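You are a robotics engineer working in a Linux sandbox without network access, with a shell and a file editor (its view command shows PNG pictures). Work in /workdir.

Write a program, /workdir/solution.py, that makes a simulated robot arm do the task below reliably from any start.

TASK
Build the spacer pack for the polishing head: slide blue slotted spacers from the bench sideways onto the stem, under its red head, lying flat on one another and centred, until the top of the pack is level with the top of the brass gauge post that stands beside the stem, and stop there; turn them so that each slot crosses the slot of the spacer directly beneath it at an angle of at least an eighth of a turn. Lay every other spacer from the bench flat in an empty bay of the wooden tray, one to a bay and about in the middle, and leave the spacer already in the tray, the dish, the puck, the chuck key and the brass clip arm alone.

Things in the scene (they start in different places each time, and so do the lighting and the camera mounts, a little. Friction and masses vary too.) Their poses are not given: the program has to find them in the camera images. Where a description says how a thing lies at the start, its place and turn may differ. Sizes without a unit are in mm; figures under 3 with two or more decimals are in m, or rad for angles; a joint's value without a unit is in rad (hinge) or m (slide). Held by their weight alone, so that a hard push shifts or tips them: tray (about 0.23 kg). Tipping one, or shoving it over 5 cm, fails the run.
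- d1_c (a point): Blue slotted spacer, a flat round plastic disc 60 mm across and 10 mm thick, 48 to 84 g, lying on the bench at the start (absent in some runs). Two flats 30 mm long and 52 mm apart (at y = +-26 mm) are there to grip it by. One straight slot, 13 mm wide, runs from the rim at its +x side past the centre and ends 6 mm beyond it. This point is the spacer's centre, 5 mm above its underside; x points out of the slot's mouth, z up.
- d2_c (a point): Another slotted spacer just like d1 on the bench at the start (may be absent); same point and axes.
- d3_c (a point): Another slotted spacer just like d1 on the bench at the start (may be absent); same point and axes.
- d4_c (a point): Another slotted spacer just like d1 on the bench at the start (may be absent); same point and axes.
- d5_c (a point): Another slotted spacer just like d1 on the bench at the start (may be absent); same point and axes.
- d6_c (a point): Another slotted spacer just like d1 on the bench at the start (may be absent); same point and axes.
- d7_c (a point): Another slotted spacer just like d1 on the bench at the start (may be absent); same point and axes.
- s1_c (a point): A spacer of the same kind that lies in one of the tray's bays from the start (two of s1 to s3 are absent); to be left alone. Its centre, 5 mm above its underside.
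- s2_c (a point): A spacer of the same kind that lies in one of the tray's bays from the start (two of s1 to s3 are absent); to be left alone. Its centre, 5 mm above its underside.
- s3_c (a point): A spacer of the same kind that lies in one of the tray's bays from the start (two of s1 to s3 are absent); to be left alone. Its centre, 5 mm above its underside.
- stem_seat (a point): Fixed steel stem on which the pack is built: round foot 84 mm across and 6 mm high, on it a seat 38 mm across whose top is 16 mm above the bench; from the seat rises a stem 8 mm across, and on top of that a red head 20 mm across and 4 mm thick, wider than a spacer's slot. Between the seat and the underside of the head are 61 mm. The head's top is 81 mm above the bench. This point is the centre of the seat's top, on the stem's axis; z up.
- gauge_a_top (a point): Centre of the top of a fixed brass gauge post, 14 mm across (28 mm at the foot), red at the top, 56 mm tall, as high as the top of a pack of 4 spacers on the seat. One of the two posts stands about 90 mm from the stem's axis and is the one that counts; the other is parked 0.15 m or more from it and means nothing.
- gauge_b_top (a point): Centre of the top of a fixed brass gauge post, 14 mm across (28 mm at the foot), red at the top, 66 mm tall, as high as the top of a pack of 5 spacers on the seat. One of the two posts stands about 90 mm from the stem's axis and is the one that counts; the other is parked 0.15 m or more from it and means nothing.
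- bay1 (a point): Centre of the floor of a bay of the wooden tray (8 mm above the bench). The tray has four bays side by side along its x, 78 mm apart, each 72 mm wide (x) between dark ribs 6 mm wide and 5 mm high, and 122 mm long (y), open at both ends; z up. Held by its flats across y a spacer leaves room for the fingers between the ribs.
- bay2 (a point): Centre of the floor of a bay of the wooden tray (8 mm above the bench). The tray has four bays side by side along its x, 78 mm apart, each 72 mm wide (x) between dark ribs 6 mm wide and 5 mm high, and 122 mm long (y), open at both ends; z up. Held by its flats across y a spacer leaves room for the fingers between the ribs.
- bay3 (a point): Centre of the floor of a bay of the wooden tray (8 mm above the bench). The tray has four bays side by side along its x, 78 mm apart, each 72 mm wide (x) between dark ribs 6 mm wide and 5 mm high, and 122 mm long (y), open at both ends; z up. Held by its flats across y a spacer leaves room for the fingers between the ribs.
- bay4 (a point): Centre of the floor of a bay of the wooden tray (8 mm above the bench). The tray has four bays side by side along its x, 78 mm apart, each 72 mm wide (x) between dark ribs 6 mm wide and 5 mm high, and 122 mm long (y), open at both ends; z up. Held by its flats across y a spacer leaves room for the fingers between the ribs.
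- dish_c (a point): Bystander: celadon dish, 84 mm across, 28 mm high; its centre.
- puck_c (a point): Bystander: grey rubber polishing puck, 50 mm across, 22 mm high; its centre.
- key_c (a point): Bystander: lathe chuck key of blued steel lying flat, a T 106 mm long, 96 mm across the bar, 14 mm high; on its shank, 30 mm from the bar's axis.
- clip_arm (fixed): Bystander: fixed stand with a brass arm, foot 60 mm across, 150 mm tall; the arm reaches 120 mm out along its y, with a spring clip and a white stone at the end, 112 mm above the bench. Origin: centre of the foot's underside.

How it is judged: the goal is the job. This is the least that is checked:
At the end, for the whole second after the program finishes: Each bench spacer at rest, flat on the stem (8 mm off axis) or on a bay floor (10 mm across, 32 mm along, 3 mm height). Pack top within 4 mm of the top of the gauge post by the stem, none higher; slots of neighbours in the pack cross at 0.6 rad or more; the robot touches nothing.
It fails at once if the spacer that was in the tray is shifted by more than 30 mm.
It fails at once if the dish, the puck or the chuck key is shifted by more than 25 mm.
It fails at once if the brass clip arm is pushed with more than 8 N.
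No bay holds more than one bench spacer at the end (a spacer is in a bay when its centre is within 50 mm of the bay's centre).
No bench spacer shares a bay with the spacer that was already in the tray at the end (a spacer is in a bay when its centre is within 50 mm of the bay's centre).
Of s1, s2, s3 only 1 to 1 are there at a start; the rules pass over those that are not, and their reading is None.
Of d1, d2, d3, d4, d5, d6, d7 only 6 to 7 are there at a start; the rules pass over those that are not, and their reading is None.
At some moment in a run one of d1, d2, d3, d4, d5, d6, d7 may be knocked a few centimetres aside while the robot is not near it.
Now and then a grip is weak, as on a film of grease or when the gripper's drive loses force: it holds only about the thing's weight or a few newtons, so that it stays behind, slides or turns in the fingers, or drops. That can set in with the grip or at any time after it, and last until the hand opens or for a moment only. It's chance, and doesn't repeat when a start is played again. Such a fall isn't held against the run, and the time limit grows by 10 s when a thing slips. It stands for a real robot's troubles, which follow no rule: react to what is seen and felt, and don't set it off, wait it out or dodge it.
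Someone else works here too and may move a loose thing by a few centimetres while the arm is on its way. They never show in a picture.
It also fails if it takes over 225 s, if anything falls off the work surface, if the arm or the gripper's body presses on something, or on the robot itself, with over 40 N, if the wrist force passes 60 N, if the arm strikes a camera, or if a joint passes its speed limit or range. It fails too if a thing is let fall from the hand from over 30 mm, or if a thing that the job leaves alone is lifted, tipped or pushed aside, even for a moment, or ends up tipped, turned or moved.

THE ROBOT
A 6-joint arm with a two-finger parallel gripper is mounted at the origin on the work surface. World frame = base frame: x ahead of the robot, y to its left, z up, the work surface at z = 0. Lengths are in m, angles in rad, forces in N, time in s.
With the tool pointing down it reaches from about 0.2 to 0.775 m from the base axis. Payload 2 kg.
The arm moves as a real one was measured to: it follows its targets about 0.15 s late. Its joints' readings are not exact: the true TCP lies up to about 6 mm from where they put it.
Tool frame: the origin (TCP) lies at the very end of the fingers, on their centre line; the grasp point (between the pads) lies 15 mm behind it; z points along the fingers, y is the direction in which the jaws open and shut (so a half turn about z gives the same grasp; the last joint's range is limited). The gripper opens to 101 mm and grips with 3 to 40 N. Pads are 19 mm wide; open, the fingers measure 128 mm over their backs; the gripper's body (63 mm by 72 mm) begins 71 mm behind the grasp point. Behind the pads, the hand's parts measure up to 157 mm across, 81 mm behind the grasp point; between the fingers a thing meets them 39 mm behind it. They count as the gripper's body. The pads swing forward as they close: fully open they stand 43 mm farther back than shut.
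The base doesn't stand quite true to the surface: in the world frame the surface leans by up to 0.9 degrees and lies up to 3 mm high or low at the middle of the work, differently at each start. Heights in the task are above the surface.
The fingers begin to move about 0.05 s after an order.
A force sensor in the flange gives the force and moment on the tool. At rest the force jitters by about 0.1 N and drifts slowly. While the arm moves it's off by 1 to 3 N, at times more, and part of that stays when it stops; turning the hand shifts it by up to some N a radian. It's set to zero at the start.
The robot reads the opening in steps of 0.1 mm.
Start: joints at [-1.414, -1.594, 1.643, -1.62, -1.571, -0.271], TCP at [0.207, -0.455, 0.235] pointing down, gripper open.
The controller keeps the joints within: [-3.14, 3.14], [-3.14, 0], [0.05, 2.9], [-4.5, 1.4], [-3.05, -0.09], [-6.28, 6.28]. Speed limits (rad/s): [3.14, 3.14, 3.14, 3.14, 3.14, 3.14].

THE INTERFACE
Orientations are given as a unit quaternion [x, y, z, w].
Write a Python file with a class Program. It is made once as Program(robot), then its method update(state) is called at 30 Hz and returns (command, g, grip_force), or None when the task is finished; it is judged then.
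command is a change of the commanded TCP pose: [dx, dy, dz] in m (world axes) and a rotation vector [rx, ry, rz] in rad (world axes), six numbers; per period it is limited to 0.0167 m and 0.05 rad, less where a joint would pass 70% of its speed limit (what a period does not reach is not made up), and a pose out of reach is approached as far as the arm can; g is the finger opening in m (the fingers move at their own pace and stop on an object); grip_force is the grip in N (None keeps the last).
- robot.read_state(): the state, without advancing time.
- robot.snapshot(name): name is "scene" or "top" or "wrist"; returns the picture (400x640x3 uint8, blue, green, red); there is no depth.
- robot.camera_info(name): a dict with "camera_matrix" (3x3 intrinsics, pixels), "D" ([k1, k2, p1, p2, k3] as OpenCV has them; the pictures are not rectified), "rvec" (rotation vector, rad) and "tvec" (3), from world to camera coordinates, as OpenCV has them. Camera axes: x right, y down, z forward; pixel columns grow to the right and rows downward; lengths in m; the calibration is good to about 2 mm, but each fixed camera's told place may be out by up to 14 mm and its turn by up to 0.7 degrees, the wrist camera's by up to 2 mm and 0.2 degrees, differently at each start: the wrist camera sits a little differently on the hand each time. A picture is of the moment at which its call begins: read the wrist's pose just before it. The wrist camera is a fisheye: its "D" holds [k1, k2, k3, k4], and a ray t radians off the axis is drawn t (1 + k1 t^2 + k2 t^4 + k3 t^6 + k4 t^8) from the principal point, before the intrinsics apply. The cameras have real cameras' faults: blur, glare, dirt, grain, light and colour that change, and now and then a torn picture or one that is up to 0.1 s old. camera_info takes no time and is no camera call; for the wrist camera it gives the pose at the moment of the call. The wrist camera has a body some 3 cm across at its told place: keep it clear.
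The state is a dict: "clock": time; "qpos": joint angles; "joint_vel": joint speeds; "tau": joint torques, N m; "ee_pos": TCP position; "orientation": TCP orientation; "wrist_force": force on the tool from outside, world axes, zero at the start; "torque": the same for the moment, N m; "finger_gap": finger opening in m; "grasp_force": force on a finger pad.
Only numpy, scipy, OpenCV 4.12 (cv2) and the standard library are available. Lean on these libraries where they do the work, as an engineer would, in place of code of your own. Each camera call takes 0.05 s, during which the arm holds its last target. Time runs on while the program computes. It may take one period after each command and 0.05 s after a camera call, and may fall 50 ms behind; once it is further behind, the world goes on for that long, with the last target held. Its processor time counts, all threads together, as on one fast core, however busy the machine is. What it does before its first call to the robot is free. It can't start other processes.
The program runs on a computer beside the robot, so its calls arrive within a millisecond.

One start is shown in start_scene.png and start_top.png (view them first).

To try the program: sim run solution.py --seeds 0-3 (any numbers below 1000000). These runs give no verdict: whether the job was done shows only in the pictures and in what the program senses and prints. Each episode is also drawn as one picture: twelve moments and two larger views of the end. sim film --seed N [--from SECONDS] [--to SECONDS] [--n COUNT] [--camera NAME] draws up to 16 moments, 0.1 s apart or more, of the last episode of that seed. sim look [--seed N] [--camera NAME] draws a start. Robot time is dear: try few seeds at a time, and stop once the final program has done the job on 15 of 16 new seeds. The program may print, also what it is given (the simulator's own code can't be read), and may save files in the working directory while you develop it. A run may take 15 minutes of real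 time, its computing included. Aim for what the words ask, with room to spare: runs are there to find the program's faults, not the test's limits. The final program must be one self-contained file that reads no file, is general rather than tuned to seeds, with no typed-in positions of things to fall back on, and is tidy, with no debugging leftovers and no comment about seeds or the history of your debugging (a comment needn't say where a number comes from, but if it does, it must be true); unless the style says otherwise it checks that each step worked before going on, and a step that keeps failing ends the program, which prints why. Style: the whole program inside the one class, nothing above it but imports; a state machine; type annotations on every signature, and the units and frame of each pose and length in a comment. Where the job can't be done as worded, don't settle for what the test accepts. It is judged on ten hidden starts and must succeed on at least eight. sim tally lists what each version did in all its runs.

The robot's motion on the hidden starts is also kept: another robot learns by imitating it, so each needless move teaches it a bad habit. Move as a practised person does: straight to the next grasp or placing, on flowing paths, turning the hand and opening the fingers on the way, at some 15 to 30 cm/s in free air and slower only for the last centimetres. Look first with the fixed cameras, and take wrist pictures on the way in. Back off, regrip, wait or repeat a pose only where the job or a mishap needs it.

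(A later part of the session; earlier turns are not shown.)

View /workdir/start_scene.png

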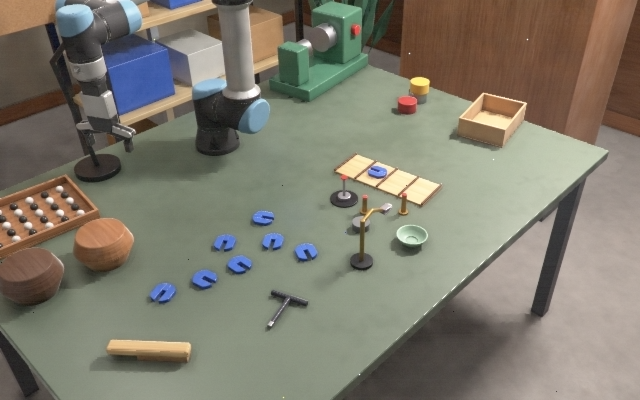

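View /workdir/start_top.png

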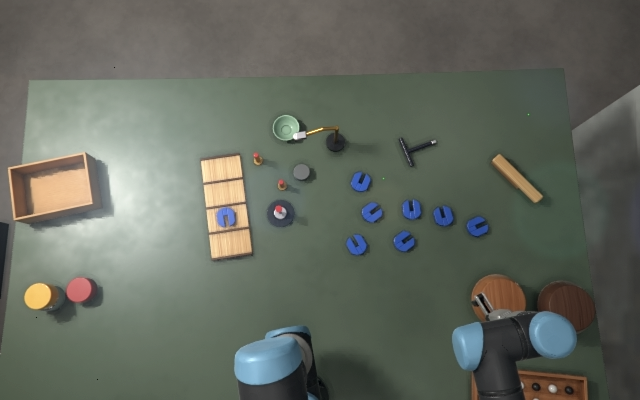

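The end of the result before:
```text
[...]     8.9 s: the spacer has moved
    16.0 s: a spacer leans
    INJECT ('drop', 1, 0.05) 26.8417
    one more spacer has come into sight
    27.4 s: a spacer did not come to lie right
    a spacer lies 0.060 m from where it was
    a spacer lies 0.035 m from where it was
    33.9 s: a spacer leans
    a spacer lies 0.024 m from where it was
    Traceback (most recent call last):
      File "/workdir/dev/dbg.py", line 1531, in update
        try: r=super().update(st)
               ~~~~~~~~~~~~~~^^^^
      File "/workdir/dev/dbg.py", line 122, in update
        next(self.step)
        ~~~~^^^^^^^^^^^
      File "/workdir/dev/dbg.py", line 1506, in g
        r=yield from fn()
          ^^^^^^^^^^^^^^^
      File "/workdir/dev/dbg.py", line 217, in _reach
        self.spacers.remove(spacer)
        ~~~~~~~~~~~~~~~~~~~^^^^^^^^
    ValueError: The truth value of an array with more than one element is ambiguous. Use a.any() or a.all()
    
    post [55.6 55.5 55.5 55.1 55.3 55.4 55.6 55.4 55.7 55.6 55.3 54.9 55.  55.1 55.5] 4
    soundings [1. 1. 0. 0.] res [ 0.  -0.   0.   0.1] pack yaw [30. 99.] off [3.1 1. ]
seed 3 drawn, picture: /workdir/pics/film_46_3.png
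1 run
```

```bash
cd /workdir && awk '$1>7.9' data/r3.txt | grep -vE "post|foot|head|held \[.*sup" | cut -c1-120 | awk '!/fit #/ || NR%3==0' | grep -vE "fused \[[0-9. -]* 8[0-9]\.[0-9] " | head -150
```

```text
7.91       fused [469.1 7.8 78.6 -0.0 0.0 -0.0] True zprior 77.8 2.6
8.12       fused [469.1 7.8 79.1 -0.0 0.0 -0.0] True zprior 77.8 2.6
8.34 == release aim [460.3 3.1 28.8 -0.0 -0.0 31.9] err [-9.7 -6.1 -0.3 0.0 0.0 -0.0] grip 0 held [0.1 -0.6 -0.2 0.0 0.0
8.51 LIES False pack off 21.2 [451.1 -3.4 19.1 0.0 0.0 31.9]
8.51 RETRY a spacer did not come to lie right recover
8.51 ->  recover
8.51 == recover aim [460.3 3.1 28.8 -0.0 -0.0 31.9] err [-2.9 -1.8 -0.1 0.0 -0.0 0.0] grip 0 held None gap 61.5 gf 0.0 g
8.91 == choose aim [460.3 3.1 28.8 -0.0 -0.0 31.9] err [-0.1 -0.1 0.0 -0.0 -0.0 0.0] grip 0 held None gap 66.0 gf 0.0 gr
8.91 == reach aim [460.3 3.1 28.8 -0.0 -0.0 31.9] err [-0.1 -0.1 0.0 -0.0 -0.0 0.0] grip 0 held None gap 66.0 gf 0.0 gra
8.91       fused [468.5 7.7 78.0 -0.0 0.0 -0.0] False zprior 77.8 2.6
8.91       fused [432.7 -13.2 16.8 0.0 -28.6 30.0] False zprior 16.8 20.0
8.91 RETRY the spacer has moved reach
8.91 == reach aim [460.3 3.1 28.8 -0.0 -0.0 31.9] err [-0.1 -0.1 0.0 -0.0 -0.0 0.0] grip 0 held None gap 66.0 gf 0.0 gra
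9.22       fused [468.5 7.8 78.0 -0.0 0.0 0.0] False zprior 77.8 2.6
9.22    fit #33 spacer [434.2 -14.1 13.3 -8.1 -25.8 50.4] sup 0.55 shown 0.45
9.22       fused [432.7 -13.1 16.6 -0.0 -28.6 30.0] False zprior 16.8 20.0
9.44       fused [468.6 7.8 78.1 -0.0 0.0 0.0] True zprior 77.8 2.6
9.44    fit #34 spacer [436.5 -11.9 13.8 -1.5 -20.7 32.0] sup 0.81 shown 0.80
9.44       fused [436.1 -12.1 14.5 -1.0 -23.9 31.9] True zprior 1.7 20.0
9.66       fused [468.4 7.8 77.8 -0.0 0.0 -0.0] True zprior 77.8 2.6
9.66    fit #35 spacer [437.2 -11.4 13.5 -2.4 -15.6 32.1] sup 0.96 shown 0.85
9.66       fused [436.9 -11.6 14.8 -1.6 -20.4 32.0] True zprior 1.7 20.0
9.88       fused [468.5 7.7 77.8 -0.0 0.0 -0.0] True zprior 77.8 2.6
9.88    fit #36 spacer [436.6 -11.8 12.8 -2.8 -16.0 31.7] sup 0.96 shown 0.88
9.88       fused [436.9 -11.6 14.4 -2.0 -19.2 31.9] True zprior 1.7 20.0
10.09       fused [468.5 7.7 78.0 -0.0 0.0 -0.0] True zprior 77.8 2.6
10.09    fit #37 spacer [436.5 -12.0 12.3 -2.2 -16.1 31.5] sup 0.92 shown 0.88
10.09       fused [436.8 -11.7 13.9 -2.0 -18.5 31.8] True zprior 1.7 20.0
10.31       fused [468.6 7.7 78.1 -0.0 0.0 0.0] True zprior 77.8 2.6
10.31    fit #38 spacer [436.6 -12.1 12.0 -1.6 -16.3 32.1] sup 0.92 shown 0.88
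10.31       fused [436.7 -11.8 13.6 -1.9 -18.0 31.9] True zprior 1.7 20.0
10.53       fused [468.6 7.7 78.2 -0.0 0.0 -0.0] True zprior 77.8 2.6
10.53    fit #39 spacer [436.6 -12.1 12.4 -2.2 -16.7 31.8] sup 0.89 shown 0.88
10.53       fused [436.7 -11.8 13.4 -2.0 -17.8 31.8] True zprior 1.7 20.0
10.74       fused [468.7 7.7 78.2 -0.0 0.0 -0.0] True zprior 77.8 2.6
10.74    fit #40 spacer [436.8 -12.0 12.4 -2.7 -16.5 31.9] sup 0.95 shown 0.88
10.74       fused [436.7 -11.9 13.3 -2.1 -17.6 31.9] True zprior 1.7 20.0
10.96       fused [468.7 7.7 78.4 -0.0 0.0 -0.0] True zprior 77.8 2.6
10.96    fit #41 spacer [437.1 -11.7 12.5 -2.7 -14.4 31.8] sup 0.95 shown 0.86
10.96       fused [436.7 -11.9 12.7 -2.3 -16.5 31.8] True zprior 1.7 20.0
11.18       fused [468.8 7.6 78.5 -0.0 0.0 -0.0] True zprior 77.8 2.6
11.18    fit #42 spacer [437.2 -11.7 13.1 -2.5 -15.4 32.6] sup 0.96 shown 0.82
11.18       fused [436.8 -11.9 12.5 -2.4 -15.8 31.9] True zprior 1.7 20.0
11.39       fused [468.8 7.6 78.3 -0.0 0.0 0.0] True zprior 77.8 2.6
11.39    fit #43 spacer [436.9 -11.9 12.1 -2.5 -15.5 31.8] sup 0.91 shown 0.81
11.39       fused [436.8 -11.9 12.4 -2.4 -15.8 31.9] True zprior 1.7 20.0
11.61       fused [468.8 7.6 78.3 -0.0 0.0 0.0] True zprior 77.8 2.6
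11.61    fit #44 spacer [437.0 -11.8 11.9 -2.7 -15.5 31.8] sup 0.93 shown 0.80
11.61       fused [436.8 -11.9 12.2 -2.4 -15.7 31.9] True zprior 1.7 20.0
11.82       fused [468.8 7.6 78.3 0.0 0.0 0.0] True zprior 77.8 2.6
11.82    fit #45 spacer [436.6 -12.1 11.8 -3.3 -16.1 31.1] sup 0.93 shown 0.80
11.82       fused [436.8 -11.9 12.2 -2.5 -15.7 31.8] True zprior 1.7 20.0
12.04       fused [468.8 7.6 78.3 0.0 0.0 0.0] True zprior 77.8 2.6
12.04    fit #46 spacer [436.9 -11.9 11.6 -3.1 -15.2 31.9] sup 0.94 shown 0.79
12.04       fused [436.9 -11.9 12.2 -2.7 -15.6 31.8] True zprior 1.7 20.0
12.72 == feel aim [430.9 -15.6 12.2 0.0 -0.0 31.8] err [-0.0 -0.0 1.6 -0.0 -0.0 0.0] grip 2 held None gap 76.0 gf 0.0 gr
15.39 == grasp aim [430.9 -15.6 2.6 0.0 -0.0 31.8] err [0.0 -0.0 -12.5 -0.0 -0.0 -0.0] grip 2 held None gap 76.0 gf 2.1 
15.99 RETRY a spacer leans drag
15.99 ->  drag
15.99 == drag aim [430.9 -15.6 2.6 0.0 -0.0 31.8] err [0.1 -0.1 0.1 -0.0 -0.0 0.0] grip 2 held [6.9 -0.6 -0.2 0.0 0.0 0.
17.43 ->  recover
17.43 == recover aim [379.1 -45.5 3.3 -0.0 -0.0 31.8] err [0.0 0.0 -0.3 0.0 0.0 0.0] grip 2 held [6.9 -0.6 -0.2 0.0 0.0 
17.82 == choose aim [379.1 -45.5 3.3 -0.0 -0.0 31.8] err [-0.0 -0.0 -0.0 -0.0 0.0 0.0] grip 2 held None gap 66.0 gf 0.0 
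17.82 == reach aim [379.1 -45.5 3.3 -0.0 -0.0 31.8] err [-0.0 -0.0 -0.0 -0.0 0.0 0.0] grip 2 held None gap 66.0 gf 0.0 g
17.82       fused [385.6 -43.3 1.7 -2.3 -0.7 30.6] False zprior 1.6 2.2
18.14       fused [385.6 -43.3 1.9 -2.1 -0.8 30.6] True zprior 1.6 2.2
18.46 == feel aim [385.6 -43.3 1.9 0.0 -0.0 30.6] err [-3.2 -1.1 1.3 -0.0 -0.0 0.6] grip 0 held None gap 66.0 gf 0.0 gra
19.52 == grasp aim [385.6 -43.3 1.7 0.0 -0.0 30.6] err [0.0 -0.0 -7.6 -0.0 -0.0 -0.0] grip 0 held None gap 66.0 gf 1.4 g
19.99 == thread aim [385.6 -43.3 1.7 0.0 -0.0 30.6] err [0.2 -0.1 0.1 -0.0 -0.0 0.0] grip 0 held [-0.1 -0.6 -0.1 0.0 0.0
20.64       fused [470.2 8.4 78.0 0.0 -0.0 0.0] False zprior 77.9 0.2
20.86       fused [469.3 7.9 78.0 0.0 0.0 0.0] True zprior 77.9 0.2
21.07       fused [469.1 7.7 78.0 0.0 0.0 0.0] True zprior 77.9 0.2
21.29       fused [469.1 7.8 78.0 0.0 0.0 0.0] True zprior 77.9 0.2
21.77 == lower aim [468.6 8.1 24.6 -0.0 -0.0 29.6] err [-5.6 -3.2 -0.0 0.0 0.0 0.0] grip 0 held [0.3 -0.6 -0.1 0.0 0.0 0
22.34 == release aim [468.6 8.1 19.6 -0.0 -0.0 29.6] err [-0.0 0.0 -0.2 0.0 -0.0 -0.0] grip 0 held [0.3 -0.6 -0.1 0.0 0.
22.51    fit #60 spacer [469.7 7.6 20.3 -0.0 0.0 30.2] sup 0.96 shown 0.85
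22.51 LIES True pack off 0.6 [469.7 7.6 18.8 0.0 0.0 29.6]
22.51 == choose aim [468.6 8.1 19.6 -0.0 -0.0 29.6] err [-0.0 0.0 -0.5 0.0 0.0 -0.0] grip 0 held None gap 64.7 gf 0.0 gr
22.51 == reach aim [468.6 8.1 19.6 -0.0 -0.0 29.6] err [-0.0 0.0 -0.5 0.0 0.0 -0.0] grip 0 held None gap 64.7 gf 0.0 gra
23.23       fused [468.8 7.6 78.8 0.0 -0.0 -0.0] False zprior 78.8 0.2
23.23    fit #61 spacer [479.9 -89.5 1.8 -0.2 -0.2 24.1] sup 0.81 shown 0.79
23.23       fused [479.9 -89.2 2.5 -0.2 -0.2 24.1] False zprior 2.5 0.2
23.44       fused [468.9 7.8 78.8 0.0 0.0 0.0] True zprior 78.8 0.2
23.44    fit #62 spacer [479.8 -89.1 1.6 0.0 -0.1 24.6] sup 0.99 shown 0.93
23.44       fused [480.0 -89.0 2.5 -0.1 -0.1 24.3] True zprior 2.5 0.2
23.66       fused [468.8 7.8 78.8 0.0 0.0 0.0] True zprior 78.8 0.2
23.66    fit #63 spacer [479.9 -88.9 2.9 -0.2 0.1 24.8] sup 0.99 shown 0.99
23.66       fused [479.9 -89.0 2.6 -0.1 -0.1 24.5] True zprior 2.6 0.2
23.88       fused [468.7 7.9 78.8 0.0 0.0 0.0] True zprior 78.8 0.2
23.88    fit #64 spacer [480.3 -88.7 3.3 -0.2 -0.2 25.0] sup 0.99 shown 1.00
23.88       fused [480.0 -88.9 2.6 -0.1 -0.1 24.7] True zprior 2.6 0.2
24.09       fused [468.7 8.0 78.8 0.0 0.0 0.0] True zprior 78.8 0.2
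24.09    fit #65 spacer [480.5 -88.7 3.5 -0.4 -0.3 25.5] sup 1.00 shown 0.99
24.09       fused [480.1 -88.9 2.6 -0.2 -0.1 24.8] True zprior 2.6 0.2
24.48 == grasp aim [480.1 -88.9 2.6 0.0 -0.0 24.8] err [-0.0 -0.0 5.1 0.0 0.0 -0.0] grip 0 held None gap 66.0 gf 0.0 gra
24.48 BULGE #66 top 1 30 0.9
24.86 == thread aim [480.1 -88.9 2.6 0.0 -0.0 24.8] err [0.2 -0.1 0.4 -0.0 -0.0 -0.0] grip 0 held [-0.2 -0.6 -0.4 0.0 0.
25.43       fused [468.3 8.3 78.8 0.0 0.0 0.0] False zprior 78.8 0.2
25.64       fused [468.1 8.5 78.8 -0.0 0.0 -0.0] True zprior 78.8 0.2
25.86       fused [468.0 8.8 78.8 -0.0 0.0 -0.0] True zprior 78.8 0.2
26.07       fused [467.9 9.1 78.8 0.0 0.0 -0.0] True zprior 78.8 0.2
26.29       fused [467.8 9.4 78.8 0.0 0.0 0.0] True zprior 78.8 0.2
26.51       fused [467.7 9.6 78.8 0.0 0.0 0.0] True zprior 78.8 0.2
26.73       fused [467.6 9.7 78.8 -0.0 0.0 0.0] True zprior 78.8 0.2
26.94       fused [467.6 9.7 78.8 -0.0 0.0 0.0] True zprior 78.8 0.2
27.16       fused [467.6 9.8 78.8 -0.0 0.0 0.0] True zprior 78.8 0.2
27.24 == release aim [469.0 -4.1 35.7 -0.0 -0.0 98.3] err [1.4 -9.0 0.0 -0.0 0.0 0.0] grip 0 held [0.2 -0.6 -0.4 0.0 0.0
27.41    fit #78 spacer [471.1 -22.9 27.7 0.0 -0.0 94.8] sup 0.15 shown 0.84
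27.41 LIES False pack off 22.8 [470.9 -12.8 28.8 0.0 0.0 98.4]
27.41 RETRY a spacer did not come to lie right recover
27.41 ->  recover
27.41 == recover aim [469.0 -4.1 35.7 -0.0 -0.0 98.3] err [0.4 -2.6 0.0 -0.0 -0.0 0.0] grip 0 held None gap 61.5 gf 0.0 
27.81 == choose aim [469.0 -4.1 35.7 -0.0 -0.0 98.3] err [0.0 -0.0 0.0 -0.0 0.0 0.0] grip 0 held None gap 66.0 gf 0.0 gr
27.81 == reach aim [469.0 -4.1 35.7 -0.0 -0.0 98.3] err [0.0 -0.0 0.0 -0.0 0.0 0.0] grip 0 held None gap 66.0 gf 0.0 gra
27.81       fused [467.7 9.6 78.8 -0.0 -0.0 -0.0] False zprior 78.8 0.2
27.81    fit #82 spacer [475.8 -45.4 11.4 5.4 -1.8 98.4] sup 0.75 shown 0.42
27.81       fused [474.0 -45.6 17.8 -0.0 -28.6 96.6] False zprior 17.8 20.0
28.16       fused [467.6 9.6 78.8 -0.0 -0.0 -0.0] True zprior 78.8 0.2
28.16       fused [474.2 -46.8 17.7 -0.0 -28.6 96.7] True zprior 17.8 20.0
28.38       fused [467.6 9.6 78.8 -0.0 -0.0 0.0] True zprior 78.8 0.2
28.38       fused [475.8 -46.2 6.3 -0.7 -7.3 97.2] False zprior 2.7 20.0
28.59       fused [467.5 9.6 78.8 -0.0 -0.0 0.0] True zprior 78.8 0.2
28.59       fused [475.7 -46.2 6.6 -0.8 -7.1 97.3] True zprior 2.7 20.0
28.81       fused [467.5 9.6 78.8 -0.0 -0.0 0.0] True zprior 78.8 0.2
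28.81       fused [475.7 -46.5 6.6 -0.6 -7.0 97.4] True zprior 2.7 20.0
29.02       fused [467.5 9.6 78.8 -0.0 -0.0 0.0] True zprior 78.8 0.2
29.02       fused [475.7 -46.4 6.8 -0.5 -6.9 97.5] True zprior 2.7 20.0
29.24       fused [467.5 9.6 78.8 -0.0 -0.0 0.0] True zprior 78.8 0.2
29.24       fused [475.8 -46.5 6.9 -0.5 -6.9 97.5] True zprior 2.7 20.0
29.46       fused [467.5 9.6 78.8 -0.0 -0.0 -0.0] True zprior 78.8 0.2
29.46       fused [475.8 -46.4 7.2 -0.5 -7.1 97.5] True zprior 2.7 20.0
29.68       fused [467.5 9.7 78.8 -0.0 -0.0 -0.0] True zprior 78.8 0.2
29.68       fused [475.8 -46.3 7.2 -0.5 -7.1 97.5] True zprior 2.7 20.0
29.89       fused [467.5 9.7 78.8 -0.0 -0.0 0.0] True zprior 78.8 0.2
29.89       fused [475.8 -46.3 7.3 -0.6 -7.2 97.5] True zprior 2.7 20.0
30.11       fused [467.5 9.7 78.8 -0.0 0.0 -0.0] True zprior 78.8 0.2
30.11       fused [475.8 -46.2 7.7 -0.5 -7.2 97.5] True zprior 2.7 20.0
30.32       fused [467.6 9.7 78.8 -0.0 0.0 -0.0] True zprior 78.8 0.2
30.32       fused [475.9 -46.2 7.7 -0.5 -7.3 97.6] True zprior 2.7 20.0
30.54       fused [467.6 9.8 78.8 -0.0 0.0 -0.0] True zprior 78.8 0.2
30.54       fused [475.9 -46.1 7.8 -0.6 -7.4 97.6] True zprior 2.7 20.0
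30.76       fused [467.6 9.8 78.8 -0.0 -0.0 -0.0] True zprior 78.8 0.2
30.76       fused [475.9 -46.1 7.9 -0.7 -7.6 97.5] True zprior 2.7 20.0
30.98       fused [467.6 9.8 78.8 -0.0 0.0 -0.0] True zprior 78.8 0.2
30.98       fused [475.9 -46.0 8.0 -0.6 -7.7 97.6] True zprior 2.7 20.0
31.19       fused [467.6 9.8 78.8 -0.0 0.0 -0.0] True zprior 78.8 0.2
31.19       fused [476.0 -46.0 8.0 -0.7 -7.7 97.6] True zprior 2.7 20.0
31.41       fused [467.6 9.8 78.8 -0.0 0.0 -0.0] True zprior 78.8 0.2
31.41       fused [476.0 -46.0 8.0 -0.6 -7.8 97.6] True zprior 2.7 20.0
31.93 == feel aim [476.0 -46.0 8.1 0.0 0.0 97.6] err [-0.0 0.0 1.8 -0.0 0.0 -0.0] grip 0 held None gap 66.0 gf 0.0 grasp
```

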